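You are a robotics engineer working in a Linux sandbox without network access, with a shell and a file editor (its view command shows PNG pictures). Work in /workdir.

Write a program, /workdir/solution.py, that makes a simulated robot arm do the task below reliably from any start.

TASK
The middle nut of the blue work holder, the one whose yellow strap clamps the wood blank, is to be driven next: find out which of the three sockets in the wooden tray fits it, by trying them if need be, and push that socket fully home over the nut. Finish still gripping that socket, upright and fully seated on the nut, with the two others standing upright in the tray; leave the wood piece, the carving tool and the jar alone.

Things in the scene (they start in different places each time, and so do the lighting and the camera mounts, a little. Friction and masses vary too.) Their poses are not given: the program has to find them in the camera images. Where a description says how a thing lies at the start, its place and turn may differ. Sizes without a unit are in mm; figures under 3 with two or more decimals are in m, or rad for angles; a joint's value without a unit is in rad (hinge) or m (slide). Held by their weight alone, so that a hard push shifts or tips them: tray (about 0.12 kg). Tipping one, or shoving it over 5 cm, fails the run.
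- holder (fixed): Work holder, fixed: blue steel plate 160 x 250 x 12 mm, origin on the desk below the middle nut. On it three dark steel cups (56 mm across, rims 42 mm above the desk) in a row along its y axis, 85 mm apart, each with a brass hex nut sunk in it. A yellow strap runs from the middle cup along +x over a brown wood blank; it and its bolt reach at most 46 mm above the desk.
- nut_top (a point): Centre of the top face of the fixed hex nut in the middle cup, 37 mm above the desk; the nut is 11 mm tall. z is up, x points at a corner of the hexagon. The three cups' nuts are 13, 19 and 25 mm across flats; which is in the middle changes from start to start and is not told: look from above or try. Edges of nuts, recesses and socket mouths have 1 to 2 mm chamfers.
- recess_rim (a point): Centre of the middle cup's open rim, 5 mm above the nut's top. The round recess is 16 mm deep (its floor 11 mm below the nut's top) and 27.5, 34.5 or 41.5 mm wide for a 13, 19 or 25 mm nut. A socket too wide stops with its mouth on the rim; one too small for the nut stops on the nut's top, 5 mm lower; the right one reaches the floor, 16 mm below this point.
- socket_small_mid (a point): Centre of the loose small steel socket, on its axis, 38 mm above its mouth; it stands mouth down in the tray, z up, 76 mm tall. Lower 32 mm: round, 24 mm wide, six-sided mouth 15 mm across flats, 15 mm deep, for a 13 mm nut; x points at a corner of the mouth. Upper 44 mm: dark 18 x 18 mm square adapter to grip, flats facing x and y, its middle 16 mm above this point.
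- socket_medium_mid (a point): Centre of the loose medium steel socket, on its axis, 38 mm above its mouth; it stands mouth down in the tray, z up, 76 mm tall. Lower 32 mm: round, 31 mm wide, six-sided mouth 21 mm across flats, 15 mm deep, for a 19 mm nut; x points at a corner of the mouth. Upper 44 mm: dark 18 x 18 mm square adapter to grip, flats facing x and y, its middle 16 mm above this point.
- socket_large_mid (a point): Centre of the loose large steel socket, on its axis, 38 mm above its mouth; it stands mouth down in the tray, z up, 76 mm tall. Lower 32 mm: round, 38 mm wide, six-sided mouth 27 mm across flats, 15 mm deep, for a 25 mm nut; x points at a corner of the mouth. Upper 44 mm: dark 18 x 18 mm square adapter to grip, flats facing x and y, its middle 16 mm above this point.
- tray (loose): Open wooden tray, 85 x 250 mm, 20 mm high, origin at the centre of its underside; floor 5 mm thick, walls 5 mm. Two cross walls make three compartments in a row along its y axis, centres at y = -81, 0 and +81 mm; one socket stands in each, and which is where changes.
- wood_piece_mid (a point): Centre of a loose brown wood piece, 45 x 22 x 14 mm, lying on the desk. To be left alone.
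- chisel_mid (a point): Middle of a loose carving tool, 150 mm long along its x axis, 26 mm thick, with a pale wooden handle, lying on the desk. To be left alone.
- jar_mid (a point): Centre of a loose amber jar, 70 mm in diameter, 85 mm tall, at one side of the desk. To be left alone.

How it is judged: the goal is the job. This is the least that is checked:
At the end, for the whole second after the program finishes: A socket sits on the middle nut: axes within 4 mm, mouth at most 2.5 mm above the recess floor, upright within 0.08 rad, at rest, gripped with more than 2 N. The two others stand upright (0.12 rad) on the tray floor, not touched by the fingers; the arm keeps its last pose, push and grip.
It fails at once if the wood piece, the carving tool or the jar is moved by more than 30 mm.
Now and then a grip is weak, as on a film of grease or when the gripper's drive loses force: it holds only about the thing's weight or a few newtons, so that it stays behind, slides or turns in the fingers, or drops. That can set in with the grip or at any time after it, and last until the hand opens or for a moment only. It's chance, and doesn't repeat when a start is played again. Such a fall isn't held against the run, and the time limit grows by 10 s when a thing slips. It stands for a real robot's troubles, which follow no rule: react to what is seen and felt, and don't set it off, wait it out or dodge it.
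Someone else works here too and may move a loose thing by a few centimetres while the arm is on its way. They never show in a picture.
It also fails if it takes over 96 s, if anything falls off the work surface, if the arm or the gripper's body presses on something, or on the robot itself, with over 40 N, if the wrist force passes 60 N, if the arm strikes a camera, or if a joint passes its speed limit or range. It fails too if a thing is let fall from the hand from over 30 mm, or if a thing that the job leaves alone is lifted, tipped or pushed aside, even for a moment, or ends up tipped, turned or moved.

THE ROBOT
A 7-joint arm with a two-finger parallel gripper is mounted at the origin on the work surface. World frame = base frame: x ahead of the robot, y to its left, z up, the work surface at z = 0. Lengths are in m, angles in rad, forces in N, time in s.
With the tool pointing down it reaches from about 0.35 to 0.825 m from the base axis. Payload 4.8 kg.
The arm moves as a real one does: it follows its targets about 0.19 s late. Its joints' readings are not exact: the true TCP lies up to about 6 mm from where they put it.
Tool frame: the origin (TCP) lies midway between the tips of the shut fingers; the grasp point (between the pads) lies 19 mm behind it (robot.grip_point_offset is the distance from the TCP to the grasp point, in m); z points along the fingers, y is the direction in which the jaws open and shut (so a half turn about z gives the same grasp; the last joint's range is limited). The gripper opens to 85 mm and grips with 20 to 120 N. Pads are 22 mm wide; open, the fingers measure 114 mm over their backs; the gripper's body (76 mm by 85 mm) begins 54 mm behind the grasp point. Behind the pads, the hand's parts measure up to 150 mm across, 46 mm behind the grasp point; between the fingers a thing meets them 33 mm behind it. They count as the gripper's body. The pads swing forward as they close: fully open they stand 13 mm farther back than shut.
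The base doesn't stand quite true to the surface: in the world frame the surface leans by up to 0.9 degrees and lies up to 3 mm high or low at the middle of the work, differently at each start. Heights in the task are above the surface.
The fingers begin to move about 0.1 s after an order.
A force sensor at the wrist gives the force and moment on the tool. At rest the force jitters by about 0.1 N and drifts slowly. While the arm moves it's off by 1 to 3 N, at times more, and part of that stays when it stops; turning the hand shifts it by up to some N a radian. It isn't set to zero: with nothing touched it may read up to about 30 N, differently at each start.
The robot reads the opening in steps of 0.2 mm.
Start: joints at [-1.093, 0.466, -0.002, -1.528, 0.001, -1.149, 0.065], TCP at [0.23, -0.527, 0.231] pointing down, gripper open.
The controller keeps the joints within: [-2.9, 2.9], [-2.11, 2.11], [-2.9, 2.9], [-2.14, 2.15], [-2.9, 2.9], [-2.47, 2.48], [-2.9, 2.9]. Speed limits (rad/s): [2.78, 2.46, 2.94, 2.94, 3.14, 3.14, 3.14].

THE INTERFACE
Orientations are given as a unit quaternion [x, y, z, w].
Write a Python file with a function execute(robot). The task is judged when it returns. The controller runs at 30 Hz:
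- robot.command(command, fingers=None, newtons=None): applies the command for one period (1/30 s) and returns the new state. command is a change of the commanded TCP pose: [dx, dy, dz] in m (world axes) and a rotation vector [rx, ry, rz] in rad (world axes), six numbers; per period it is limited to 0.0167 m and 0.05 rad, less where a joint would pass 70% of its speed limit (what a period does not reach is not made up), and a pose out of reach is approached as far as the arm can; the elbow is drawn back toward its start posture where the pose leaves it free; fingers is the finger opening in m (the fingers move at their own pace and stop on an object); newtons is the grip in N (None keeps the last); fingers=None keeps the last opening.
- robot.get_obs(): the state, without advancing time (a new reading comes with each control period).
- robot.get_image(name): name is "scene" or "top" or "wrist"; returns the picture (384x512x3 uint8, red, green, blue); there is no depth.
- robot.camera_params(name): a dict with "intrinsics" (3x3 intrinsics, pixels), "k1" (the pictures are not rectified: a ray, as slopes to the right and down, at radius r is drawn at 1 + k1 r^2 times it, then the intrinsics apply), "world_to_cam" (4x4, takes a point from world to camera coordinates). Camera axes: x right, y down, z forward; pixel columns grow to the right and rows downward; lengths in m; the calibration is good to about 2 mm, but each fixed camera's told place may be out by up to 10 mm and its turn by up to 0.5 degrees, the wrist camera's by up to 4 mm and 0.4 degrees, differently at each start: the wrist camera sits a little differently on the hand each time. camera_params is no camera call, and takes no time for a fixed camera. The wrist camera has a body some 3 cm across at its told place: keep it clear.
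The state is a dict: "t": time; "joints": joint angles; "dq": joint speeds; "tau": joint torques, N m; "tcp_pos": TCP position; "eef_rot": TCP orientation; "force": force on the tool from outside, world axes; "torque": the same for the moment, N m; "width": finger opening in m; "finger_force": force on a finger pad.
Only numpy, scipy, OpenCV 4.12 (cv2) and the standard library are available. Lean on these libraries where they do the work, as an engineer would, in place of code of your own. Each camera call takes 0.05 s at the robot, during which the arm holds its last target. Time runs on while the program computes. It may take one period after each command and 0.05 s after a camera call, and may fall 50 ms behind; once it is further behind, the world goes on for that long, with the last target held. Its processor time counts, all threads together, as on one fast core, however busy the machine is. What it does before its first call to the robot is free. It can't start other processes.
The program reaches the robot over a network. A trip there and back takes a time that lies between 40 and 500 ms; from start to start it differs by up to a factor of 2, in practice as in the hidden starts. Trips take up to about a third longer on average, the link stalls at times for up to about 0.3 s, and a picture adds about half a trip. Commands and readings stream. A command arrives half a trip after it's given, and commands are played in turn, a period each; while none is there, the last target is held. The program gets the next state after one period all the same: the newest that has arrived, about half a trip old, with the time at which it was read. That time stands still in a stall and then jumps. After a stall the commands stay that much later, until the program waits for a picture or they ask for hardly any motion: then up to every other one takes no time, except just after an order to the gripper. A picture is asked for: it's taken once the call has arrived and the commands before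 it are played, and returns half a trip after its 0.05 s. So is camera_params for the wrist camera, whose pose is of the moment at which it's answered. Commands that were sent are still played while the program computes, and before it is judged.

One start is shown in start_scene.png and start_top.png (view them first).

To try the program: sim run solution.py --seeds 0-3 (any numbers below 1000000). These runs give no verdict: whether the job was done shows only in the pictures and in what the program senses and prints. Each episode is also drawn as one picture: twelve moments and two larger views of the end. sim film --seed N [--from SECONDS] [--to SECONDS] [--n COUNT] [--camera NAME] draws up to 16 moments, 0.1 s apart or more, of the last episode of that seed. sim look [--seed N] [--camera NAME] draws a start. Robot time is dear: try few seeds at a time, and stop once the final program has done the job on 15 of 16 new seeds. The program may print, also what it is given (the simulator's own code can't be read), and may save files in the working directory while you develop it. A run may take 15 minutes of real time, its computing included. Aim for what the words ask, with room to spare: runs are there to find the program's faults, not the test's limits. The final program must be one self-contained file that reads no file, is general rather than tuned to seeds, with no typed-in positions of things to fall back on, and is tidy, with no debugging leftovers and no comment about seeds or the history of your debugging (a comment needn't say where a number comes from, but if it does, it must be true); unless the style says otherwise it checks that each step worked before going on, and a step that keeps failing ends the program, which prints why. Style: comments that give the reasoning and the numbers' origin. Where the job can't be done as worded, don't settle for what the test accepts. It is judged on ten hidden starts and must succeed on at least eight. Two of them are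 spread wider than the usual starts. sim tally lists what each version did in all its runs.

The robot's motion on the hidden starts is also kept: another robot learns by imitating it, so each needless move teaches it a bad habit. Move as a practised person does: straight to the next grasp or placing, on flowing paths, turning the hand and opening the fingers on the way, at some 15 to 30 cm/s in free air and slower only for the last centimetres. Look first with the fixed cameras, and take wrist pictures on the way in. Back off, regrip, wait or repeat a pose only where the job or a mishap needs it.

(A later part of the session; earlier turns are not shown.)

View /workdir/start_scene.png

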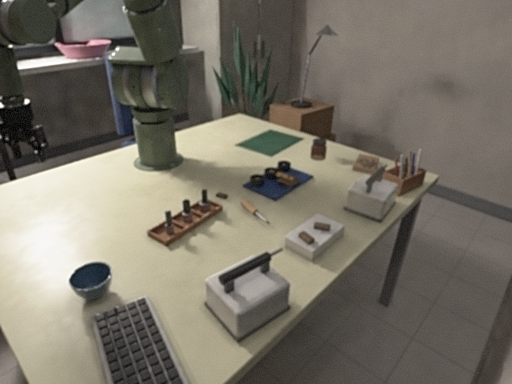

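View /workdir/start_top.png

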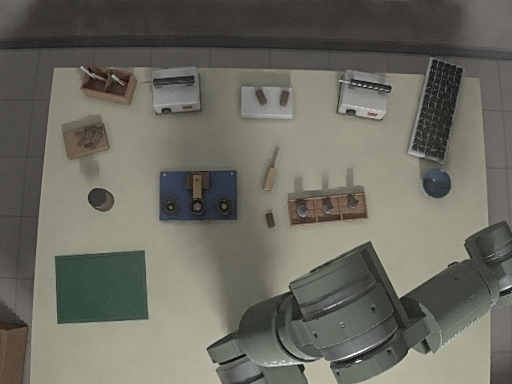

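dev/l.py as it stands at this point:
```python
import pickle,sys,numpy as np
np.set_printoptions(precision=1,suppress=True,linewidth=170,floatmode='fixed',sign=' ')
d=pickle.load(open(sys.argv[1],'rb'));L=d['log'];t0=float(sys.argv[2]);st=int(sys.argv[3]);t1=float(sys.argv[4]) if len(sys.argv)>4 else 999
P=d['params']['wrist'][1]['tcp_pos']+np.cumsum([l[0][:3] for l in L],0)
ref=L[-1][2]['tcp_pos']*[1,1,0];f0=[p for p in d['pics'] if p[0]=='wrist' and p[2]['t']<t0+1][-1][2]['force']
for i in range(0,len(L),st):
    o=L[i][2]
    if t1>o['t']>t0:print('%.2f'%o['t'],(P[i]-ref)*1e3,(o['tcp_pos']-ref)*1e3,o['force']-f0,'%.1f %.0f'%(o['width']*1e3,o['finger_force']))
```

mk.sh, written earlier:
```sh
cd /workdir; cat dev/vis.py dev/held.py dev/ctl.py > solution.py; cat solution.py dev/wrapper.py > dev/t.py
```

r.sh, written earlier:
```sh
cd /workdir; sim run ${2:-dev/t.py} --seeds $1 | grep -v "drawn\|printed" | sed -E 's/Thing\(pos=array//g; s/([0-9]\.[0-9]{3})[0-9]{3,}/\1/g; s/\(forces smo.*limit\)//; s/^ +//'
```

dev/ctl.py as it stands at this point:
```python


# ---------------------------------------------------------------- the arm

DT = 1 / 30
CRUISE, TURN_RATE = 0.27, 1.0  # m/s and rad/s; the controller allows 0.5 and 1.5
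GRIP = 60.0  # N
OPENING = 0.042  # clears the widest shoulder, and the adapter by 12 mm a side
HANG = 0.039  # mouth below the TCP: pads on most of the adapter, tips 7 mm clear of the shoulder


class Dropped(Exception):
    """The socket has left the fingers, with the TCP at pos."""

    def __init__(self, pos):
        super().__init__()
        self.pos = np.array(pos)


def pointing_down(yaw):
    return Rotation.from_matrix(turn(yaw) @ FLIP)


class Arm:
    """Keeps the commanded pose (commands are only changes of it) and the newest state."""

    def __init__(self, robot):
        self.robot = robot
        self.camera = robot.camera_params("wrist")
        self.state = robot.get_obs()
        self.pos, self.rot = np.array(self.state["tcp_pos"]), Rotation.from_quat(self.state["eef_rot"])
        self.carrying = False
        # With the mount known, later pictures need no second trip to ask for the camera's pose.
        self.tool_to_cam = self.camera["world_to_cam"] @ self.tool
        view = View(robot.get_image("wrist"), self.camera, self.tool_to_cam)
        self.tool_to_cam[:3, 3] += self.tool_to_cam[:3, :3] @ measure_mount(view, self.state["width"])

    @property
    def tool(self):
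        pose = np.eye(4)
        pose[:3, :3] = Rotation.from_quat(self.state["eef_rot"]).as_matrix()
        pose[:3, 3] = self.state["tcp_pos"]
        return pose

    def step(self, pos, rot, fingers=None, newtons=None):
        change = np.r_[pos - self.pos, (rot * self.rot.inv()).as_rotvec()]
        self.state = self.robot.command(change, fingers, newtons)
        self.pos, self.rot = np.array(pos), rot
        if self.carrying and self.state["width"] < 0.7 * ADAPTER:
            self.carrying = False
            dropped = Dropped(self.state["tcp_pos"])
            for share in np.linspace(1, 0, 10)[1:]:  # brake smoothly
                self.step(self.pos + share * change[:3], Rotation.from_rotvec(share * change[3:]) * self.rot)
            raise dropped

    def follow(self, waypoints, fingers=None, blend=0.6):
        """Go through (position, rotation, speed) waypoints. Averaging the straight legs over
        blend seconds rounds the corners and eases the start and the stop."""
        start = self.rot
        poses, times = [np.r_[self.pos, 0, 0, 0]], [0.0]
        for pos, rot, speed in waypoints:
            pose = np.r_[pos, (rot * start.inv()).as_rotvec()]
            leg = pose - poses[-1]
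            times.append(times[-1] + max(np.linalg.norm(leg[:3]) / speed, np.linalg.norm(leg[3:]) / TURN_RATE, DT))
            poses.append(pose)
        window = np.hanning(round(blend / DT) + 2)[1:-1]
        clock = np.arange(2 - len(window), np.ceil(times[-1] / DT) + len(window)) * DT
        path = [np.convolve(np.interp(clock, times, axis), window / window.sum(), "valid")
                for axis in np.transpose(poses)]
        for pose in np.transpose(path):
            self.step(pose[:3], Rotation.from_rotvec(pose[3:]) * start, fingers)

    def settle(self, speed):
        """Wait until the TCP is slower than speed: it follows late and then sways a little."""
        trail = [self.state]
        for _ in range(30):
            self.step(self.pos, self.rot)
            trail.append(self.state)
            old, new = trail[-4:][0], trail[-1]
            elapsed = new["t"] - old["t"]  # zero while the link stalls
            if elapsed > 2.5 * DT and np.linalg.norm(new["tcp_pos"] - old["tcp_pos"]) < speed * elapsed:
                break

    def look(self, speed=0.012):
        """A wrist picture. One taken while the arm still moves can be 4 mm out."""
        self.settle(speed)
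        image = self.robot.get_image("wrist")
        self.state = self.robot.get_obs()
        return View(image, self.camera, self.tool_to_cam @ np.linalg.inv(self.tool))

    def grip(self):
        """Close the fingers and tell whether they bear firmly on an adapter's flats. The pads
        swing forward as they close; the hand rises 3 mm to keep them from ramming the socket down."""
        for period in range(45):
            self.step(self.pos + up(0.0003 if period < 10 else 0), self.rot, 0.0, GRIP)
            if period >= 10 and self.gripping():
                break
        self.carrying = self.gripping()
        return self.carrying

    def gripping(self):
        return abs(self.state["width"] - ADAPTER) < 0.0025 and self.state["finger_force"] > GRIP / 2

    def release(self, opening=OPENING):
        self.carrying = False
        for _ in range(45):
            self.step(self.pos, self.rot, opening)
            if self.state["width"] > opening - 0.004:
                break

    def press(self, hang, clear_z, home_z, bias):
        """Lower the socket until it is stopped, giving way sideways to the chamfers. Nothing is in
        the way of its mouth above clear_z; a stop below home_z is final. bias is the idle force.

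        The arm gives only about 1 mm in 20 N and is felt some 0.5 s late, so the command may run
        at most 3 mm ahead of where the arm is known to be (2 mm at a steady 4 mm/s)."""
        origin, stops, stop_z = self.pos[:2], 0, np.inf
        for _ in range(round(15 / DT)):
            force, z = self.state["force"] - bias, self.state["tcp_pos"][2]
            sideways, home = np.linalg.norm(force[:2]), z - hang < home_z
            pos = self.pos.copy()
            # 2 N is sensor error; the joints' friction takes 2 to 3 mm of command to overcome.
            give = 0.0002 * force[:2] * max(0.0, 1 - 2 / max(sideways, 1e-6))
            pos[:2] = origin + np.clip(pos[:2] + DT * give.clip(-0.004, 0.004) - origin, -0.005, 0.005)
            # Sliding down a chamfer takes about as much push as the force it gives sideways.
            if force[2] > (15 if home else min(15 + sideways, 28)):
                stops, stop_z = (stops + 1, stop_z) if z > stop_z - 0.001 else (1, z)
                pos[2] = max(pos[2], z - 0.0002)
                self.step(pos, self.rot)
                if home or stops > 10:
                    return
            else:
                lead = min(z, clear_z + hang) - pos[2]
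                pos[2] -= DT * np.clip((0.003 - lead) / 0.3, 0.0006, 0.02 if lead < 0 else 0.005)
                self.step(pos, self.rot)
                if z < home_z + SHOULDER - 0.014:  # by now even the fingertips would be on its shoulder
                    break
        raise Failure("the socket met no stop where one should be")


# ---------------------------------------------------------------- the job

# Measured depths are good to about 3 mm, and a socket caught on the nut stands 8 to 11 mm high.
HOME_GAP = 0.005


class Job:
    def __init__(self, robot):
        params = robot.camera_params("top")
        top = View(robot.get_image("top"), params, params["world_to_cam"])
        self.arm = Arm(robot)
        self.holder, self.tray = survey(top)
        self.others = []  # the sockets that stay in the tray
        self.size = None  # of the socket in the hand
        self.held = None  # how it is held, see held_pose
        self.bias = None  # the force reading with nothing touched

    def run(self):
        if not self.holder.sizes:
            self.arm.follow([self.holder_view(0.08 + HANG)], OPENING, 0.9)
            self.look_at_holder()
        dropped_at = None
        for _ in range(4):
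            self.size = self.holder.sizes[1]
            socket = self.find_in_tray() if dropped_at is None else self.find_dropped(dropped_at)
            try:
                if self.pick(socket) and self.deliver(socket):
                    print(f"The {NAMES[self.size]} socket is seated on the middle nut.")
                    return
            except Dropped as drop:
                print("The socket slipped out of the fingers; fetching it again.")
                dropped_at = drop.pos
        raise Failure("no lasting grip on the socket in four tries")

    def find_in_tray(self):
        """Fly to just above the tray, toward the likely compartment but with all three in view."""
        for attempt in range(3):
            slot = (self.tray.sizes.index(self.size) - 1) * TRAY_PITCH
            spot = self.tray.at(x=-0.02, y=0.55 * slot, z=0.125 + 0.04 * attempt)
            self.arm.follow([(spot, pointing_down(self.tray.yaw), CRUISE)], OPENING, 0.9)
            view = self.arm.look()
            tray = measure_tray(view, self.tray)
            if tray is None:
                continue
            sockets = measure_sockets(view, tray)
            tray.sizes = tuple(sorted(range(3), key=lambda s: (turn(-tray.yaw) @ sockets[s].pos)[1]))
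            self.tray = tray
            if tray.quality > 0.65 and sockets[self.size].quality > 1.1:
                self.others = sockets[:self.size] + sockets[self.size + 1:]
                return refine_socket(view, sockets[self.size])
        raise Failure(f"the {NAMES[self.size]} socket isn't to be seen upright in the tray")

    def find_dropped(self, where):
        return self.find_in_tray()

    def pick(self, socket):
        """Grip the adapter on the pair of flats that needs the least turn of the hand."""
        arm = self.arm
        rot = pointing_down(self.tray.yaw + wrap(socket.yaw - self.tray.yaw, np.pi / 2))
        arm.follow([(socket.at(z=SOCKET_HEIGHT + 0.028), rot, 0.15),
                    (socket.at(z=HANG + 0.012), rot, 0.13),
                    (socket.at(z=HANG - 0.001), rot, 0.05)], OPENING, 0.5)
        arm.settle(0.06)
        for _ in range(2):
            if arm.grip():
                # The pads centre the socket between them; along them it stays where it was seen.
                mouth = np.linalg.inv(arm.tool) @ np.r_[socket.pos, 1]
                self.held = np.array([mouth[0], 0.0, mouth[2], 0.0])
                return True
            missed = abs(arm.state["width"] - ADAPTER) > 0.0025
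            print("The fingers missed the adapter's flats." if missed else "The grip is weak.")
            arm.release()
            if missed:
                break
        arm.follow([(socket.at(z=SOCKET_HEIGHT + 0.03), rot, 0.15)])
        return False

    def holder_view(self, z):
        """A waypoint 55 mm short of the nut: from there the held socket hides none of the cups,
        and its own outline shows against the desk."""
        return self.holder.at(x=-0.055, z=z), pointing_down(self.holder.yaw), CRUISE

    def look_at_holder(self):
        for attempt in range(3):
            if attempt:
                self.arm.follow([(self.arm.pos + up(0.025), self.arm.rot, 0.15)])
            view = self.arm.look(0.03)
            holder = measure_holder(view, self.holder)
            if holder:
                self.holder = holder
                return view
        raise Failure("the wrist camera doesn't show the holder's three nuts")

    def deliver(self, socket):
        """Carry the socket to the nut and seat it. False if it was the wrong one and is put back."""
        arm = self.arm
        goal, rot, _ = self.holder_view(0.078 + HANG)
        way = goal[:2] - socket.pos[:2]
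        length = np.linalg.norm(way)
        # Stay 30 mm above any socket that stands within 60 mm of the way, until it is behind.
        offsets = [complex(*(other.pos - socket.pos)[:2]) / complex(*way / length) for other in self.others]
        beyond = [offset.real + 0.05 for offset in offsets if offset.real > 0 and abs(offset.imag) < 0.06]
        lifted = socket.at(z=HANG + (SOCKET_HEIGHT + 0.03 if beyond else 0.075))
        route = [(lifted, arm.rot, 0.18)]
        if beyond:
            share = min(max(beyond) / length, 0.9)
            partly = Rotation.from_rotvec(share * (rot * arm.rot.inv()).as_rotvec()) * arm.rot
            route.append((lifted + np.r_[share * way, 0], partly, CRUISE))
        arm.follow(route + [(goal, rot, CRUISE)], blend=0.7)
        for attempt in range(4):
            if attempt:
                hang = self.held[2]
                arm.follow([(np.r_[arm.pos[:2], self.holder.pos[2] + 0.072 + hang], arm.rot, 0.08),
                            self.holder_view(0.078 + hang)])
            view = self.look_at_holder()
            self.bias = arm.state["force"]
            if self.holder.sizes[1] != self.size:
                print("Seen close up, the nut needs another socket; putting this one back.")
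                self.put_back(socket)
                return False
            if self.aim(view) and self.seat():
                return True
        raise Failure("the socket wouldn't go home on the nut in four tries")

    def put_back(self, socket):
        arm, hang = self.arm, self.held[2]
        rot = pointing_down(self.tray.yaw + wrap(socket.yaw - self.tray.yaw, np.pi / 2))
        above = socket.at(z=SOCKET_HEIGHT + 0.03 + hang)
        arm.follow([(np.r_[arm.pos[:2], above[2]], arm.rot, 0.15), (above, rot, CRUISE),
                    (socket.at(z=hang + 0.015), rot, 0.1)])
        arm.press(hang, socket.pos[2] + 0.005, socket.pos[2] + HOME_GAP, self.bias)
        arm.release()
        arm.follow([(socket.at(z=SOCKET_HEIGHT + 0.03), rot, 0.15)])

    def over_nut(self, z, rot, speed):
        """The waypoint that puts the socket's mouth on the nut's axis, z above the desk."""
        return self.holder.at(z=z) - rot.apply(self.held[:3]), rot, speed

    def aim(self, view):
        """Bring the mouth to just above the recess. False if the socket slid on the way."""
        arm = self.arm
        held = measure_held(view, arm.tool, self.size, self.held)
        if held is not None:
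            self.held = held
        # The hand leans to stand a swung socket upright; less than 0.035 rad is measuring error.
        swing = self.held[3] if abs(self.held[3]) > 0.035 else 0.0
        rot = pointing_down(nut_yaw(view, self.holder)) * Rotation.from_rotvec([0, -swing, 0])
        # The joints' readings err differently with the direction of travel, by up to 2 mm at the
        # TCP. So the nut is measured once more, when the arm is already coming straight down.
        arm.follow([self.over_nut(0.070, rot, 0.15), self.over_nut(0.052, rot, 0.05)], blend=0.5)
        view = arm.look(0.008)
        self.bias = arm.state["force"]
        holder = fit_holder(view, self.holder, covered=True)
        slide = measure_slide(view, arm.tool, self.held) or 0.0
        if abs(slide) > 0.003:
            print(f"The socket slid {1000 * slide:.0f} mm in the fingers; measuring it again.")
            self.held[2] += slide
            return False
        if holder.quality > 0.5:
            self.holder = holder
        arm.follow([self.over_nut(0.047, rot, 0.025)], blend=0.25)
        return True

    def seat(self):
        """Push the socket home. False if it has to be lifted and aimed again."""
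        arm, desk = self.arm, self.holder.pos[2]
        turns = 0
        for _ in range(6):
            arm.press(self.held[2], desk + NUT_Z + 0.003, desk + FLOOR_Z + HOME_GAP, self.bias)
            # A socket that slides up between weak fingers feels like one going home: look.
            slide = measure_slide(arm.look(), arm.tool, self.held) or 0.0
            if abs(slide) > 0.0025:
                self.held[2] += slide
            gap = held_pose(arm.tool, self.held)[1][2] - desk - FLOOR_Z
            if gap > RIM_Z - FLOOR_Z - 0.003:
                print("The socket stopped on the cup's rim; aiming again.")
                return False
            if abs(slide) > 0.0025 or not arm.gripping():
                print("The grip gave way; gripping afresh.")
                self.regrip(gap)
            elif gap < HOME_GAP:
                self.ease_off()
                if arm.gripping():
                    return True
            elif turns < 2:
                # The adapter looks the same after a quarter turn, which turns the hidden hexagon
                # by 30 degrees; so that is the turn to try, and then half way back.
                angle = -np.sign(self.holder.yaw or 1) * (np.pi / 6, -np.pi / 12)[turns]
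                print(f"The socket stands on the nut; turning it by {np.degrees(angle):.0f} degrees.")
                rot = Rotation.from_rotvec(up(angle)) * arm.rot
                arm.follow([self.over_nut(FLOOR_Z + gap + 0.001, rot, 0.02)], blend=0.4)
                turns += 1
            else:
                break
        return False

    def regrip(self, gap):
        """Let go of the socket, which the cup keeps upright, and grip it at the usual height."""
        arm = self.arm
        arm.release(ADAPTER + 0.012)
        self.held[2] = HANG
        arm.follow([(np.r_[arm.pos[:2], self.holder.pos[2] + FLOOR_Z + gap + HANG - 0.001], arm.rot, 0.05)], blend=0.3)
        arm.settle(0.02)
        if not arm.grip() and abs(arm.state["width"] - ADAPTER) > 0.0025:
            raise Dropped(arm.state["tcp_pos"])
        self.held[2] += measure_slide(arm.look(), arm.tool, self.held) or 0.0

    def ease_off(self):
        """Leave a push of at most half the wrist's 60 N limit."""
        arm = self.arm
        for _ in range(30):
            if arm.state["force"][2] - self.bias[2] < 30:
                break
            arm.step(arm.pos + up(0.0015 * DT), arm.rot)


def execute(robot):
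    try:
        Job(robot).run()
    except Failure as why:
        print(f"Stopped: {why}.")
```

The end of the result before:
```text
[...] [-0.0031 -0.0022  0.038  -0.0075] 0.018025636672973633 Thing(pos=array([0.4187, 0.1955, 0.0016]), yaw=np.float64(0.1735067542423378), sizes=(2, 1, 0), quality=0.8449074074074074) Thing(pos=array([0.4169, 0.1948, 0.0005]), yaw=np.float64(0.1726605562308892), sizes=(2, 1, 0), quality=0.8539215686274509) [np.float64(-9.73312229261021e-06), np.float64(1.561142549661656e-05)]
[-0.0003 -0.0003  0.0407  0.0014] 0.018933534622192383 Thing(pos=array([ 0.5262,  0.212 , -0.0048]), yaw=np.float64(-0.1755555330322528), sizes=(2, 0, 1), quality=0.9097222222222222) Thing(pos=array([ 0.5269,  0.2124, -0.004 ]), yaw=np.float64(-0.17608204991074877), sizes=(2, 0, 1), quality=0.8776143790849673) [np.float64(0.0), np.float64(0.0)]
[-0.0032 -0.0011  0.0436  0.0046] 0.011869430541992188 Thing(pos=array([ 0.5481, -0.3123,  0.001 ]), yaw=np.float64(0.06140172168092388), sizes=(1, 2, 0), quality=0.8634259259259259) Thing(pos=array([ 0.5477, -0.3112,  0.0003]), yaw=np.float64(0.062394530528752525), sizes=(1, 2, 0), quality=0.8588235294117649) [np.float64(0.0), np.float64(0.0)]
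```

```bash
sh /workdir/dev/r.sh 8,10-16
```

```text
seed 8: ran (21.23 s, 0.57 s of it while the program computed)
peaks : {'wrist_N': 33.73, 'joint_speed': 0.24}
[0.0] survey (([0.4242, 0.1854, 0.    ]), yaw=0.174, sizes=(2, 1, 0), quality=0.805), ([ 0.47, -0.21,  0.  ]), yaw=-0.089, sizes=(2, 0, 1), quality=0.829))
[4.1] measure_tray ([ 0.4684, -0.1999, -0.0036]), yaw=-0.075, sizes=(), quality=0.875)
[4.1] refine_socket ([ 0.4731, -0.1216,  0.0014]), yaw=-0.114, sizes=(1,), quality=1.702)
[7.2] pick [0.0024 0.     0.039  0.    ] rel yaw -0.04
[9.8] fit_holder ([ 0.4174,  0.1917, -0.003 ]), yaw=0.173, sizes=(2, 1, 0), quality=0.858)
[9.8] measure_held [ 0.0006  0.0001  0.0387 -0.0103]
[12.1] fit_holder ([ 0.4192,  0.1924, -0.0018]), yaw=0.172, sizes=(2, 1, 0), quality=0.838)
[12.1] measure_slide -1.998e-05
[19.3] press gap -1.7 [-3.6  1.9 18.5]
[19.4] measure_slide -4.834e-05
The medium socket is seated on the middle nut.
/workdir/dev/runs/7584.pkl
seed 10: ran (21.59 s, 0.58 s of it while the program computed)
peaks : {'wrist_N': 34.16, 'joint_speed': 0.25}
[0.0] survey (([0.5113, 0.3003, 0.    ]), yaw=-0.221, sizes=(1, 2, 0), quality=0.871), ([ 0.61, -0.17,  0.  ]), yaw=0.210, sizes=(1, 2, 0), quality=0.862))
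[4.2] measure_tray ([ 0.6125, -0.1651, -0.0058]), yaw=0.213, sizes=(), quality=0.979)
[4.2] refine_socket ([ 0.6099, -0.1667, -0.0008]), yaw=0.339, sizes=(2,), quality=1.944)
[6.8] pick [0.0025 0.     0.0386 0.    ] rel yaw 0.13
[10.2] fit_holder ([ 0.508 ,  0.2996, -0.0001]), yaw=-0.204, sizes=(1, 2, 0), quality=0.863)
[10.2] measure_held [ 0.0016  0.0001  0.0373 -0.0112]
[12.1] fit_holder ([0.5084, 0.2994, 0.0003]), yaw=-0.204, sizes=(1, 2, 0), quality=0.822)
[12.1] measure_slide 0.0
[18.6] press gap -1.3 [-2.5 -1.7 20.1]
[18.8] measure_slide 0.0
The large socket is seated on the middle nut.
/workdir/dev/runs/17756.pkl
seed 11: ran (20.42 s, 0.5 s of it while the program computed)
peaks : {'wrist_N': 33.48, 'joint_speed': 0.28}
[0.0] survey (([0.5573, 0.2162, 0.    ]), yaw=-0.281, sizes=(0, 2, 1), quality=0.853), ([ 0.5 , -0.25,  0.  ]), yaw=-0.209, sizes=(1, 0, 2), quality=0.849))
[3.7] measure_tray ([ 0.5158, -0.2455, -0.0052]), yaw=-0.219, sizes=(), quality=0.916)
[3.7] refine_socket ([ 0.5343, -0.1667, -0.0002]), yaw=0.324, sizes=(2,), quality=2.064)
[6.5] pick [0.0026 0.     0.0386 0.    ] rel yaw 0.54
[9.3] fit_holder ([ 0.5692,  0.2178, -0.0065]), yaw=-0.281, sizes=(0, 2, 1), quality=0.865)
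[9.3] measure_held [ 0.0029  0.0006  0.0379 -0.0048]
[11.4] fit_holder ([ 0.57  ,  0.2186, -0.0054]), yaw=-0.280, sizes=(0, 2, 1), quality=0.868)
[11.4] measure_slide 3.087e-05
[17.6] press gap -1.3 [-4.7 -0.8 29.7]
[17.7] measure_slide 6.641e-05
The large socket is seated on the middle nut.
/workdir/dev/runs/40984.pkl
seed 12: ran (21.22 s, 0.58 s of it while the program computed)
peaks : {'wrist_N': 23.26, 'joint_speed': 0.28}
[0.0] survey (([ 0.5599, -0.2015,  0.    ]), yaw=-0.198, sizes=(2, 1, 0), quality=0.830), ([0.6012, 0.2538, 0.    ]), yaw=-0.239, sizes=(1, 2, 0), quality=0.847))
[5.5] measure_tray ([ 0.5945,  0.2499, -0.0038]), yaw=-0.231, sizes=(), quality=0.958)
[5.5] refine_socket ([0.5788, 0.167 , 0.0012]), yaw=0.121, sizes=(1,), quality=1.760)
[8.3] pick [0.0031 0.     0.0385 0.    ] rel yaw 0.35
[11.0] fit_holder ([ 0.559 , -0.2065,  0.0011]), yaw=-0.191, sizes=(2, 1, 0), quality=0.810)
[11.0] measure_held [ 0.005  -0.0001  0.0351 -0.0123]
[13.2] fit_holder ([ 0.5596, -0.2057,  0.0011]), yaw=-0.190, sizes=(2, 1, 0), quality=0.889)
[13.2] measure_slide -3.073e-05
[19.3] press gap 0.7 [-2.6  5.7 20.4]
[19.4] measure_slide -4.253e-05
The medium socket is seated on the middle nut.
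/workdir/dev/runs/21067.pkl
seed 13: ran (20.09 s, 0.55 s of it while the program computed)
peaks : {'wrist_N': 20.55, 'joint_speed': 0.21}
[0.0] survey (([ 0.4843, -0.3156,  0.    ]), yaw=-0.138, sizes=(2, 0, 1), quality=0.884), ([0.6088, 0.1662, 0.    ]), yaw=-0.299, sizes=(1, 0, 2), quality=0.815))
[5.0] measure_tray ([ 0.5922,  0.1635, -0.004 ]), yaw=-0.296, sizes=(), quality=0.979)
[5.0] refine_socket ([0.5843, 0.1602, 0.001 ]), yaw=-0.313, sizes=(0,), quality=1.628)
[7.5] pick [0.0018 0.     0.0382 0.    ] rel yaw -0.02
[11.0] fit_holder ([ 0.4752, -0.3182, -0.0029]), yaw=-0.137, sizes=(2, 0, 1), quality=0.888)
[11.0] measure_held [ 0.0022  0.0001  0.0367 -0.0127]
[12.8] fit_holder ([ 0.475, -0.318, -0.003]), yaw=-0.138, sizes=(2, 0, 1), quality=0.903)
[12.8] measure_slide -1.401e-05
[18.4] press gap -0.4 [-4.6  3.2 16.6]
[18.5] measure_slide -1.501e-05
The small socket is seated on the middle nut.
/workdir/dev/runs/6895.pkl
seed 14: ran (20.23 s, 0.51 s of it while the program computed)
peaks : {'wrist_N': 18.57, 'joint_speed': 0.18}
[0.0] survey (([ 0.5003, -0.2215,  0.    ]), yaw=0.227, sizes=(0, 2, 1), quality=0.791), ([0.6206, 0.156 , 0.    ]), yaw=0.150, sizes=(0, 2, 1), quality=0.853))
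[4.9] measure_tray ([ 0.6228,  0.1538, -0.004 ]), yaw=0.132, sizes=(), quality=0.90625)
[4.9] refine_socket ([0.6162, 0.1578, 0.001 ]), yaw=0.416, sizes=(2,), quality=1.633)
[7.4] pick [0.0035 0.     0.0382 0.    ] rel yaw 0.28
[10.5] fit_holder ([ 0.502 , -0.2256, -0.0002]), yaw=0.219, sizes=(0, 2, 1), quality=0.900)
[10.5] measure_held [0.0035 0.0003 0.0383 0.0018]
[12.4] fit_holder ([ 0.5021, -0.2254, -0.0006]), yaw=0.219, sizes=(0, 2, 1), quality=0.874)
[12.4] measure_slide 3.768e-06
[18.5] press gap -2.0 [-2.8  2.3 18.7]
[18.6] measure_slide -7.910e-05
The large socket is seated on the middle nut.
/workdir/dev/runs/39822.pkl
seed 15: ran (19.94 s, 0.49 s of it while the program computed)
peaks : {'wrist_N': 19.62, 'joint_speed': 0.23}
[0.0] survey (([0.6144, 0.3666, 0.    ]), yaw=-0.269, sizes=(2, 1, 0), quality=0.605), ([ 0.6166, -0.2554,  0.    ]), yaw=-0.089, sizes=(1, 2, 0), quality=0.865))
[3.8] measure_tray ([ 0.6223, -0.2564, -0.009 ]), yaw=-0.087, sizes=(), quality=0.927)
[3.8] refine_socket ([ 0.6119, -0.3361, -0.0041]), yaw=0.243, sizes=(1,), quality=1.778)
[6.3] pick [0.0012 0.     0.0391 0.    ] rel yaw 0.33
[10.5] fit_holder ([ 0.6141,  0.363 , -0.0016]), yaw=-0.269, sizes=(2, 1, 0), quality=0.837)
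[10.5] measure_held [ 0.001   0.      0.0394 -0.0111]
[12.5] fit_holder ([ 0.6141,  0.3627, -0.0013]), yaw=-0.265, sizes=(2, 1, 0), quality=0.788)
[12.5] measure_slide -2.216e-05
[18.2] press gap -0.1 [-3.  -1.6 17.8]
[18.3] measure_slide -7.287e-05
The medium socket is seated on the middle nut.
/workdir/dev/runs/59101.pkl
seed 16: ran (20.87 s, 0.49 s of it while the program computed)
peaks : {'wrist_N': 25.64, 'joint_speed': 0.22}
[0.0] survey (([ 0.4499, -0.3314,  0.    ]), yaw=-0.089, sizes=(1, 0, 2), quality=1.012), ([0.4906, 0.166 , 0.    ]), yaw=0.210, sizes=(0, 2, 1), quality=0.890))
[4.9] measure_tray ([ 0.4925,  0.1805, -0.0019]), yaw=0.212, sizes=(), quality=0.895)
[4.9] refine_socket ([0.5032, 0.1035, 0.003 ]), yaw=0.047, sizes=(0,), quality=1.420)
[7.5] pick [0.0019 0.     0.0392 0.    ] rel yaw -0.16
[10.6] fit_holder ([ 0.4574, -0.3171,  0.0031]), yaw=-0.086, sizes=(1, 0, 2), quality=0.895)
[10.6] measure_held [ 0.0014 -0.      0.0375 -0.014 ]
[12.8] fit_holder ([ 0.4561, -0.3159,  0.0024]), yaw=-0.091, sizes=(1, 0, 2), quality=0.909)
[12.8] measure_slide -2.639e-05
[19.0] press gap -0.3 [-0.6  3.8 16.2]
[19.1] measure_slide -1.402e-05
The small socket is seated on the middle nut.
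/workdir/dev/runs/25018.pkl
8 run
```

```bash
cd /workdir; python3 dev/l.py dev/runs/17756.pkl 4 5; ls -t pics | head -8
```

```bash
cd /workdir; cp $(ls -t pics/film_*_11.png | head -1) dev/m.png
```

View /workdir/dev/m.png

```text
4.04 [  82.8 -473.6  125.0] [  82.7 -474.2  126.0] [ 0.4  0.8 -0.3] 42.1 0
4.22 [  82.8 -473.6  125.0] [  83.3 -476.2  127.7] [-0.0  0.5  0.2] 42.1 0
4.95 [  84.2 -473.0  123.5] [  82.9 -474.0  125.4] [-0.0  0.2  0.0] 42.1 0
5.12 [  92.5 -469.8  113.2] [  83.0 -474.0  125.6] [-0.4  0.2 -0.2] 42.1 0
5.28 [ 100.8 -466.6   94.4] [  84.2 -473.9  125.7] [-0.4 -0.3  0.2] 42.1 0
5.46 [ 102.2 -466.1   73.1] [  89.4 -470.5  117.7] [-0.1 -0.3 -0.0] 42.1 0
5.63 [ 102.2 -466.1   54.2] [  97.4 -468.7   97.5] [ 0.4  0.3  0.1] 42.1 0
5.79 [ 102.2 -466.1   42.8] [ 102.4 -463.7   77.2] [ 0.1  0.4 -0.7] 42.1 0
5.96 [ 102.2 -466.1   38.0] [ 105.4 -466.1   61.4] [ 0.3  0.4 -0.3] 42.1 0
6.13 [ 102.2 -466.1   37.2] [ 105.4 -468.0   48.6] [-0.0 -0.2 -0.5] 42.1 0
6.28 [ 102.2 -466.1   37.5] [ 103.2 -468.1   41.4] [ 0.2 -0.3 -0.5] 42.1 0
6.46 [ 102.2 -466.1   39.0] [ 102.0 -466.9   38.7] [-0.0  0.2  0.4] 42.1 0
6.63 [ 102.2 -466.1   40.2] [ 100.4 -466.3   38.0] [ 0.3  0.2 -0.1] 32.5 0
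6.79 [ 102.2 -466.1   40.2] [  99.6 -465.8   38.0] [-0.8  0.3 -1.1] 17.3 60
6.95 [ 102.2 -466.1   42.1] [ 102.4 -466.3   39.9] [ 0.0  0.3 -1.9] 17.3 59
7.12 [ 102.2 -466.1   53.3] [ 102.8 -466.5   40.7] [ 0.2  0.1 -2.1] 17.3 59
7.29 [ 102.2 -466.1   76.7] [ 101.7 -466.3   41.3] [ 0.0 -0.2 -2.2] 17.3 59
7.46 [ 102.0 -465.5  105.8] [  99.2 -465.6   45.4] [ 0.0  0.6 -3.2] 17.3 59
7.62 [  99.3 -457.0  129.9] [ 100.1 -465.9   66.8] [ 0.1  0.3 -2.2] 17.3 59
7.79 [  91.2 -431.3  141.9] [ 103.4 -466.3  100.0] [ 0.0 -0.0 -1.6] 17.3 59
7.96 [  78.6 -391.7  144.1] [ 102.4 -460.3  126.2] [-0.7 -1.1 -1.9] 17.3 59
8.12 [  65.0 -348.9  143.3] [ 101.1 -440.1  142.4] [ 1.0  0.7 -0.7] 17.3 60
8.29 [  51.4 -306.1  141.2] [  86.0 -403.8  147.0] [-0.8  0.2 -1.4] 17.3 59
8.47 [  37.8 -263.3  138.1] [  72.7 -359.8  148.2] [ 0.4 -0.1 -1.7] 17.3 59
8.62 [  24.2 -220.5  134.8] [  59.9 -319.0  146.9] [-0.2  0.4 -0.9] 17.3 59
8.79 [  10.6 -177.7  131.6] [  46.1 -276.0  144.0] [-0.1 -0.6 -3.0] 17.3 59
8.95 [  -3.0 -135.0  128.3] [  32.9 -235.2  140.8] [-1.1  0.1 -3.0] 17.3 59
9.13 [-16.6 -92.2 125.0] [  17.7 -188.0  137.1] [ 0.6  0.8 -2.4] 17.3 59
9.29 [-30.1 -49.6 121.8] [   4.9 -147.0  135.1] [ 0.2 -0.2 -3.0] 17.3 59
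9.47 [-41.8 -12.8 119.0] [ -10.1 -102.2  133.9] [-0.0 -0.5 -2.4] 17.3 59
9.62 [-48.3   7.8 117.4] [-27.8 -64.5 128.5] [-1.3  0.9 -2.0] 17.3 59
9.79 [-50.0  12.9 117.0] [-39.4 -25.7 124.8] [-0.4  0.0 -1.7] 17.3 59
9.95 [-50.0  13.0 117.0] [-46.7  -0.2 122.3] [-0.6  1.1 -2.3] 17.3 59
10.12 [-50.0  13.0 117.0] [-49.2  10.7 120.7] [-0.3  0.9 -2.0] 17.3 59
10.70 [-49.0  12.8 116.8] [-49.7  12.3 117.9] [-0.2  0.4 -2.2] 17.3 59
10.86 [-38.5  10.1 114.7] [-49.8  12.4 117.8] [-0.0  0.3 -2.1] 17.3 59
11.03 [-17.6   4.8 110.2] [-49.0  13.0 117.7] [-0.6 -0.1 -2.3] 17.3 59
11.20 [ -3.6   1.2 103.9] [-41.2  11.5 117.1] [-0.7  0.5 -1.8] 17.3 59
11.37 [-1.2  0.6 96.1] [-23.2   7.2 112.2] [-0.6  0.3 -1.5] 17.3 59
11.54 [-1.2  0.6 90.4] [ -7.4   1.2 103.4] [ 0.6  1.0 -2.3] 17.3 59
11.70 [-1.2  0.6 89.2] [-4.9 -1.5 96.8] [-0.3 -0.2 -2.3] 17.3 59
11.87 [-1.2  0.6 89.2] [-1.7  0.7 93.8] [ 0.0  0.3 -1.8] 17.3 59
12.03 [-1.2  0.6 89.2] [-0.4  1.6 92.1] [ 0.1  0.6 -2.3] 17.3 59
12.55 [-1.2  0.6 89.0] [  0.5   1.2  90.9] [ 0.0  0.2 -2.0] 17.3 59
12.71 [-0.9  0.5 86.3] [  0.4   1.2  90.7] [ 0.3  0.2 -1.7] 17.3 59
12.87 [-0.8  0.5 84.6] [-0.7  0.4 89.8] [ 0.1  0.0 -2.0] 17.3 59
12.96 [-0.8  0.5 82.0] [-0.8  0.5 89.2] [ 0.2  0.3 -1.7] 17.3 59
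13.20 [-0.8  0.5 78.8] [-0.9 -0.0 85.5] [-0.3  0.3 -2.0] 17.3 59
13.38 [-0.8  0.5 77.3] [-0.5 -0.1 84.4] [-0.1  0.5 -2.0] 17.3 59
13.54 [-0.8  0.5 76.4] [-0.3  0.1 82.4] [ 0.2  0.1 -1.7] 17.3 59
13.71 [-0.8  0.5 75.7] [-0.5 -0.4 79.1] [ 0.0  0.2 -2.0] 17.3 59
13.88 [-0.8  0.5 75.2] [-0.7 -0.2 77.4] [-0.1  0.4 -2.1] 17.3 59
14.05 [-0.8  0.5 74.8] [-0.5  0.2 77.1] [ 0.0  0.3 -2.1] 17.3 59
14.22 [-0.8  0.5 74.4] [-0.4  0.2 76.4] [-0.0  0.3 -2.2] 17.3 59
14.38 [-0.8  0.5 73.8] [-0.6  0.0 75.6] [-0.3  0.4 -2.1] 17.3 59
14.55 [-0.8  0.5 73.1] [-0.6  0.1 75.1] [-0.3  0.3 -2.1] 17.3 59
14.71 [-0.8  0.5 72.6] [-0.5  0.1 74.7] [-0.1  0.3 -2.2] 17.3 59
14.88 [-0.8  0.5 72.1] [-0.6  0.1 74.0] [ 0.1  0.4 -2.1] 17.3 59
15.04 [-0.8  0.5 71.5] [-0.6  0.0 73.4] [-0.0  0.3 -2.2] 17.3 59
15.21 [-0.8  0.5 70.9] [-0.6  0.0 72.9] [-0.1  0.4 -2.1] 17.3 59
15.38 [-0.8  0.5 70.4] [-0.6  0.1 72.4] [-0.2  0.3 -2.1] 17.3 59
15.53 [-0.8  0.5 69.8] [-0.6  0.1 71.8] [ 0.0  0.3 -2.2] 17.3 59
15.72 [-0.8  0.5 69.2] [-0.4 -0.3 71.2] [-0.1  0.2 -2.2] 17.3 59
15.88 [-0.8  0.5 68.7] [-0.3 -0.4 70.7] [ 0.2  0.2 -2.3] 17.3 59
16.04 [-0.8  0.5 68.1] [-0.3 -0.4 70.1] [-0.4  0.2 -1.5] 17.3 59
16.21 [-0.8  0.5 67.6] [-0.4 -0.4 69.5] [-1.3  1.4 -1.8] 17.3 59
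16.38 [-0.8  0.5 67.0] [-0.4 -0.4 68.9] [-1.9  1.7 -1.5] 17.3 60
16.53 [-0.8  0.5 66.4] [-0.4 -0.4 68.4] [-2.1  2.1 -1.4] 17.3 60
16.72 [-0.8  0.5 65.8] [-0.4 -0.4 67.8] [-2.6  2.5 -1.3] 17.3 60
16.88 [-0.9  0.5 65.3] [-0.4 -0.4 67.3] [-2.7  2.6 -1.2] 17.3 60
17.04 [-0.9  0.6 64.7] [-0.3 -0.4 66.7] [-2.9  2.6 -1.4] 17.3 60
17.21 [-1.0  0.6 64.2] [-0.4 -0.3 66.1] [-3.1  3.2 -1.3] 17.3 60
17.38 [-1.0  0.6 63.6] [-0.4 -0.2 65.6] [-0.5  0.4 -1.8] 17.3 59
17.53 [-1.0  0.6 63.0] [-0.5 -0.2 65.0] [-0.3  0.4 -2.0] 17.3 59
17.72 [-1.0  0.6 62.4] [-0.5 -0.2 64.4] [-0.3  0.3 -2.2] 17.3 59
17.88 [-1.0  0.6 61.9] [-0.5 -0.3 63.8] [-0.2  0.4 -2.2] 17.3 59
18.04 [-1.0  0.6 61.3] [-0.5 -0.2 63.3] [-0.3  0.3 -2.0] 17.3 59
18.21 [-1.0  0.6 60.7] [-0.5 -0.3 62.7] [-0.2  0.4 -2.0] 17.3 59
18.38 [-1.0  0.6 60.2] [-0.4 -0.3 62.4] [-0.7 -1.6 11.7] 17.3 61
18.55 [-1.0  0.6 59.8] [-0.2 -0.1 62.4] [-2.2 -0.9 11.4] 17.3 61
18.71 [-1.0  0.6 62.2] [-0.0 -0.0 62.3] [-3.3 -2.3 32.0] 17.3 64
19.23 [-1.0  0.6 62.4] [-0.0  0.0 62.2] [-4.5 -3.5 33.8] 17.3 64
19.39 [-1.0  0.6 62.6] [  0.0   0.0  62.3] [-4.4 -3.4 33.6] 17.3 64
19.57 [-1.0  0.6 62.9] [  0.0   0.0  62.3] [-4.5 -3.6 33.6] 17.3 64
19.72 [-1.0  0.6 63.1] [  0.0   0.0  62.2] [-4.4 -3.5 33.7] 17.3 64
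19.89 [-1.0  0.6 63.4] [  0.0   0.0  62.3] [-4.6 -3.3 33.6] 17.3 64
20.07 [-1.0  0.6 63.6] [  0.0   0.0  62.2] [-4.6 -3.4 33.6] 17.3 64
film_30_16.png
film_30_15.png
film_30_14.png
film_30_13.png
film_30_12.png
film_30_11.png
film_30_10.png
film_30_8.png
```

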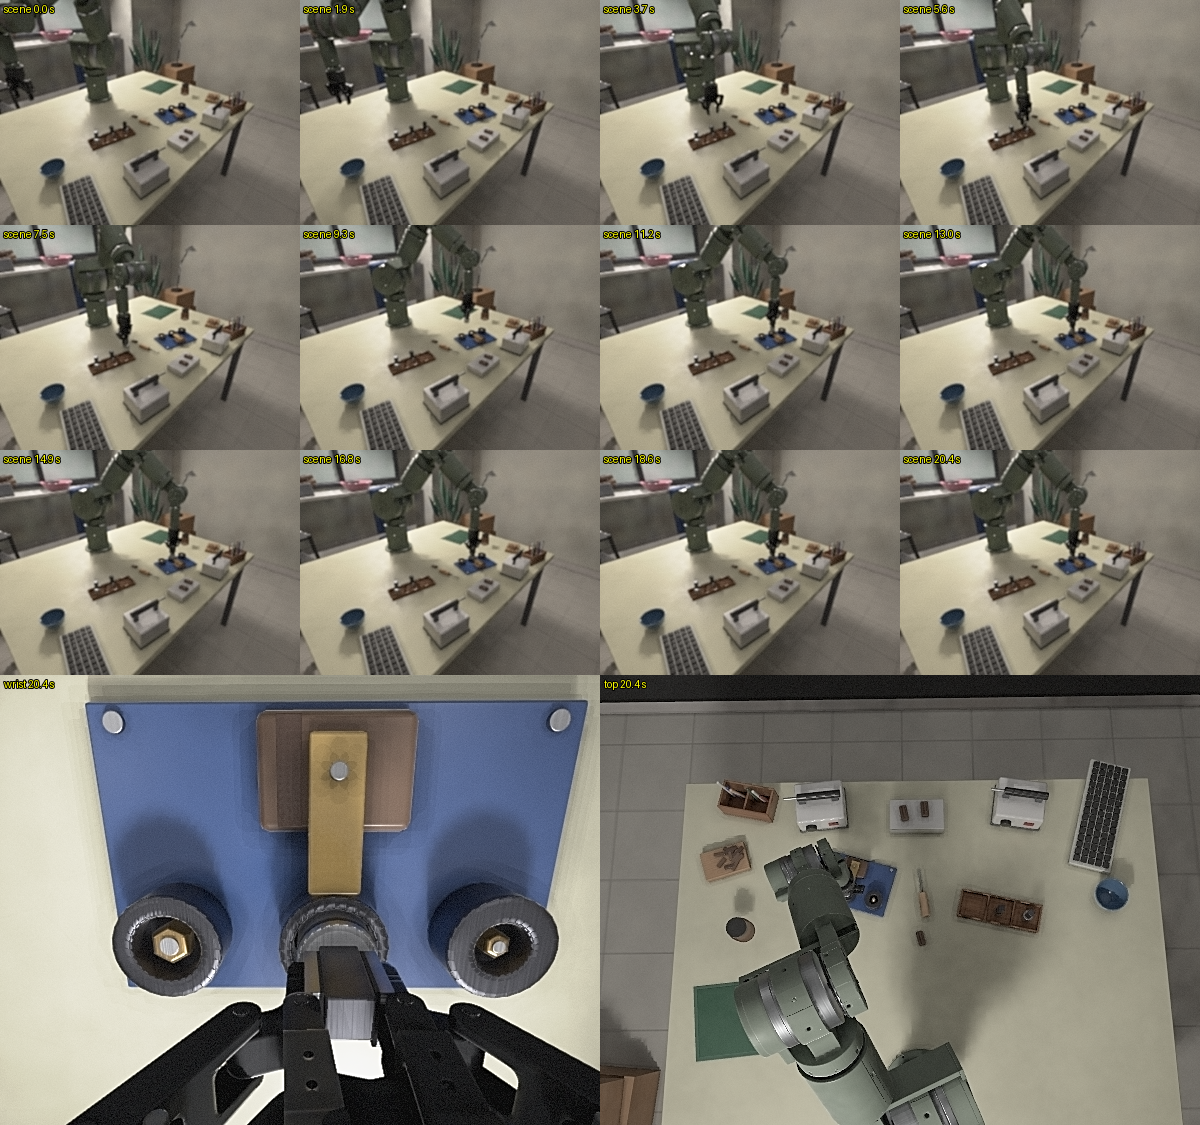

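```bash
cd /workdir; python3 - <<'E'
s=open('dev/ctl.py').read()
a=s.index("    def ease_off");b=s.index("def execute")
s=s[:a].rstrip()+"\n\n\n"+s[b:]
s=s.replace("""                self.ease_off()
                if arm.gripping():
                    return True
""","                return True\n")
open('dev/ctl.py','w').write(s)
E
sh dev/mk.sh
cat > dev/inj_hex.py <<'E'
_rs = refine_socket
_pk = Job.pick
def _pk2(self, s):
    y = self.tray.yaw; self.tray.yaw = y - np.sign(wrap(s.yaw - y, np.pi/2)) * 0.79
    r = _pk(self, s); self.tray.yaw = y; return r
Job.pick = _pk2
E
cat > dev/inj_size.py <<'E'
_sv = survey
def survey(v):
    h, t = _sv(v); h.sizes = (h.sizes[1], h.sizes[0], h.sizes[2]); return h, t
E
cat > dev/inj_stay.py <<'E'
_cmd = _Proxy.command
_st = dict(z=None, done=False)
def _c(s, c, f=None, n=None):
    o = s.r.get_obs()
    if _st['z'] is None and o['finger_force'] > 30 and f is None: _st['z'] = o['tcp_pos'][2]
    if _st['z'] is not None and not _st['done']:
        f = 0.021
        if o['tcp_pos'][2] > _st['z'] + 0.012: _st['done'] = True; f = 0.0
    return _cmd(s, c, f, n)
_Proxy.command = _c
E
cat > dev/inj_drop.py <<'E'
_cmd = _Proxy.command
_st = dict(n=0)
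def _c(s, c, f=None, n=None):
    o = s.r.get_obs()
    if _st['n'] or (o['finger_force'] > 30 and abs(o['tcp_pos'][1]) < 0.11): _st['n'] += 1
    if 0 < _st['n'] < 10: f = 0.022
    if _st['n'] == 10: f = 0.0
    return _cmd(s, c, f, n)
_Proxy.command = _c
E
for k in hex size stay drop; do cat dev/t.py dev/inj_$k.py > dev/t_$k.py; done
sh dev/r.sh 11,12 dev/t_hex.py; sh dev/r.sh 13 dev/t_size.py; sh dev/r.sh 14 dev/t_stay.py; sh dev/r.sh 15 dev/t_drop.py
```

```text
seed 11: ran (18.34 s, 0.55 s of it while the program computed)
peaks : {'wrist_N': 31.56, 'joint_speed': 0.3}
[0.0] survey (([0.5573, 0.2162, 0.    ]), yaw=-0.281, sizes=(0, 2, 1), quality=0.853), ([ 0.5 , -0.25,  0.  ]), yaw=-0.209, sizes=(1, 0, 2), quality=0.849))
[3.7] measure_tray ([ 0.5157, -0.2455, -0.0053]), yaw=-0.219, sizes=(), quality=0.916)
[3.7] refine_socket ([ 0.5343, -0.1666, -0.0003]), yaw=0.323, sizes=(2,), quality=2.036)
[7.1] pick [-0.0003  0.      0.0391  0.    ] rel yaw -0.24
[9.9] fit_holder ([ 0.5694,  0.2191, -0.005 ]), yaw=-0.280, sizes=(0, 2, 1), quality=0.863)
[9.9] measure_held [ 0.0008  0.0004  0.0376 -0.011 ]
[12.0] fit_holder ([ 0.5697,  0.2188, -0.0054]), yaw=-0.283, sizes=(0, 2, 1), quality=0.855)
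[12.0] measure_slide 0.001
[16.6] press gap 4.5 [-1.8  2.7 16.6]
[16.7] measure_slide 0.001
The large socket is seated on the middle nut.
/workdir/dev/runs/40984.pkl
seed 12: ran (29.42 s, 0.71 s of it while the program computed)
peaks : {'wrist_N': 28.13, 'joint_speed': 0.43}
[0.0] survey (([ 0.5599, -0.2015,  0.    ]), yaw=-0.198, sizes=(2, 1, 0), quality=0.830), ([0.6012, 0.2538, 0.    ]), yaw=-0.239, sizes=(1, 2, 0), quality=0.847))
[5.5] measure_tray ([ 0.5946,  0.2499, -0.0038]), yaw=-0.231, sizes=(), quality=0.958)
[5.5] refine_socket ([0.5788, 0.1667, 0.0012]), yaw=0.116, sizes=(1,), quality=1.784)
[9.1] pick [-0.0005  0.      0.0385  0.    ] rel yaw -0.43
The socket slipped out of the fingers; fetching it again.
[12.6] measure_tray ([ 0.5951,  0.2498, -0.003 ]), yaw=-0.230, sizes=(), quality=0.9375)
[12.6] refine_socket ([0.5735, 0.1649, 0.002 ]), yaw=0.118, sizes=(1,), quality=1.789)
[16.3] pick [-0.0006  0.      0.0381  0.    ] rel yaw -0.43
[19.0] fit_holder ([ 0.5581, -0.2038, -0.0017]), yaw=-0.188, sizes=(2, 1, 0), quality=0.847)
[19.0] measure_held [ 0.0005 -0.0001  0.0362 -0.0153]
[21.2] fit_holder ([ 0.5595, -0.2053,  0.0013]), yaw=-0.190, sizes=(2, 1, 0), quality=0.848)
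[21.2] measure_slide -8.200e-05
[27.5] press gap 0.1 [-2.2  3.9 26.7]
[27.6] measure_slide -9.785e-05
The medium socket is seated on the middle nut.
/workdir/dev/runs/21067.pkl
2 run
seed 13: ran (37.73 s, 0.78 s of it while the program computed)
peaks : {'wrist_N': 26.9, 'joint_speed': 0.22}
[0.0] survey (([ 0.4843, -0.3156,  0.    ]), yaw=-0.138, sizes=(2, 0, 1), quality=0.884), ([0.6088, 0.1662, 0.    ]), yaw=-0.299, sizes=(1, 0, 2), quality=0.815))
[5.1] measure_tray ([ 0.5923,  0.1634, -0.0039]), yaw=-0.296, sizes=(), quality=0.916)
[5.1] refine_socket ([0.6197, 0.2476, 0.0011]), yaw=-0.484, sizes=(2,), quality=1.847)
[7.7] pick [0.0003 0.     0.0386 0.    ] rel yaw -0.19
[11.6] fit_holder ([ 0.4755, -0.3184, -0.0026]), yaw=-0.138, sizes=(2, 0, 1), quality=0.893)
Seen close up, the nut needs another socket; putting this one back.
[18.6] press gap -0.1 [-4.9  0.2 25. ]
[21.8] measure_tray ([ 0.5924,  0.1635, -0.0035]), yaw=-0.295, sizes=(), quality=0.989)
[21.8] refine_socket ([0.5848, 0.16  , 0.0015]), yaw=-0.197, sizes=(0,), quality=1.664)
[24.6] pick [-0.0008  0.      0.0401  0.    ] rel yaw 0.10
[28.1] fit_holder ([ 0.4755, -0.3184, -0.0027]), yaw=-0.138, sizes=(2, 0, 1), quality=0.881)
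[28.1] measure_held [-0.0013  0.0003  0.0413 -0.0099]
[30.0] fit_holder ([ 0.4752, -0.3179, -0.0031]), yaw=-0.138, sizes=(2, 0, 1), quality=0.900)
[30.0] measure_slide 0.0
[36.0] press gap -2.5 [-6.8  2.7 15.4]
[36.1] measure_slide 0.0
The small socket is seated on the middle nut.
/workdir/dev/runs/6895.pkl
1 run
seed 14: ran (25.47 s, 0.64 s of it while the program computed)
peaks : {'wrist_N': 14.78, 'joint_speed': 0.21}
[0.0] survey (([ 0.5003, -0.2215,  0.    ]), yaw=0.227, sizes=(0, 2, 1), quality=0.791), ([0.6206, 0.156 , 0.    ]), yaw=0.150, sizes=(0, 2, 1), quality=0.853))
[4.9] measure_tray ([ 0.6228,  0.1539, -0.0041]), yaw=0.132, sizes=(), quality=0.90625)
[4.9] refine_socket ([0.6157, 0.1575, 0.0009]), yaw=0.441, sizes=(2,), quality=1.637)
[7.3] pick [0.0035 0.     0.0384 0.    ] rel yaw 0.31
The socket slipped out of the fingers; fetching it again.
[10.2] measure_tray ([ 0.6234,  0.1536, -0.0035]), yaw=0.132, sizes=(), quality=0.895)
[10.2] refine_socket ([0.6217, 0.16  , 0.0015]), yaw=0.498, sizes=(2,), quality=1.855)
[12.8] pick [0.0003 0.     0.0398 0.    ] rel yaw 0.37
[16.0] fit_holder ([ 0.5024, -0.2246, -0.0007]), yaw=0.220, sizes=(0, 2, 1), quality=0.898)
[16.0] measure_held [-0.0008  0.0001  0.0399 -0.008 ]
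[17.9] fit_holder ([ 0.5015, -0.2261, -0.0008]), yaw=0.217, sizes=(0, 2, 1), quality=0.888)
[17.9] measure_slide 0.0
[23.7] press gap -1.3 [-2.4  2.9 17. ]
[23.8] measure_slide -7.032e-05
The large socket is seated on the middle nut.
/workdir/dev/runs/39822.pkl
1 run
seed 15: ran (17.72 s, 1.03 s of it while the program computed)
peaks : {'wrist_N': 9.07, 'joint_speed': 0.24}
[0.0] survey (([0.6144, 0.3666, 0.    ]), yaw=-0.269, sizes=(2, 1, 0), quality=0.605), ([ 0.6166, -0.2554,  0.    ]), yaw=-0.089, sizes=(1, 2, 0), quality=0.865))
[3.7] measure_tray ([ 0.6223, -0.2564, -0.0091]), yaw=-0.087, sizes=(), quality=0.90625)
[3.7] refine_socket ([ 0.6119, -0.3361, -0.0041]), yaw=0.272, sizes=(1,), quality=1.783)
[6.3] pick [0.0012 0.     0.0393 0.    ] rel yaw 0.36
The socket slipped out of the fingers; fetching it again.
[12.4] measure_tray ([ 0.6222, -0.2577, -0.0087]), yaw=-0.086, sizes=(), quality=0.927)
[14.1] measure_tray ([ 0.6223, -0.2571, -0.0083]), yaw=-0.087, sizes=(), quality=1.0)
[15.8] measure_tray ([ 0.622 , -0.257 , -0.0085]), yaw=-0.086, sizes=(), quality=1.0)
Stopped: the medium socket isn't to be seen upright in the tray.
/workdir/dev/runs/59101.pkl
1 run
```

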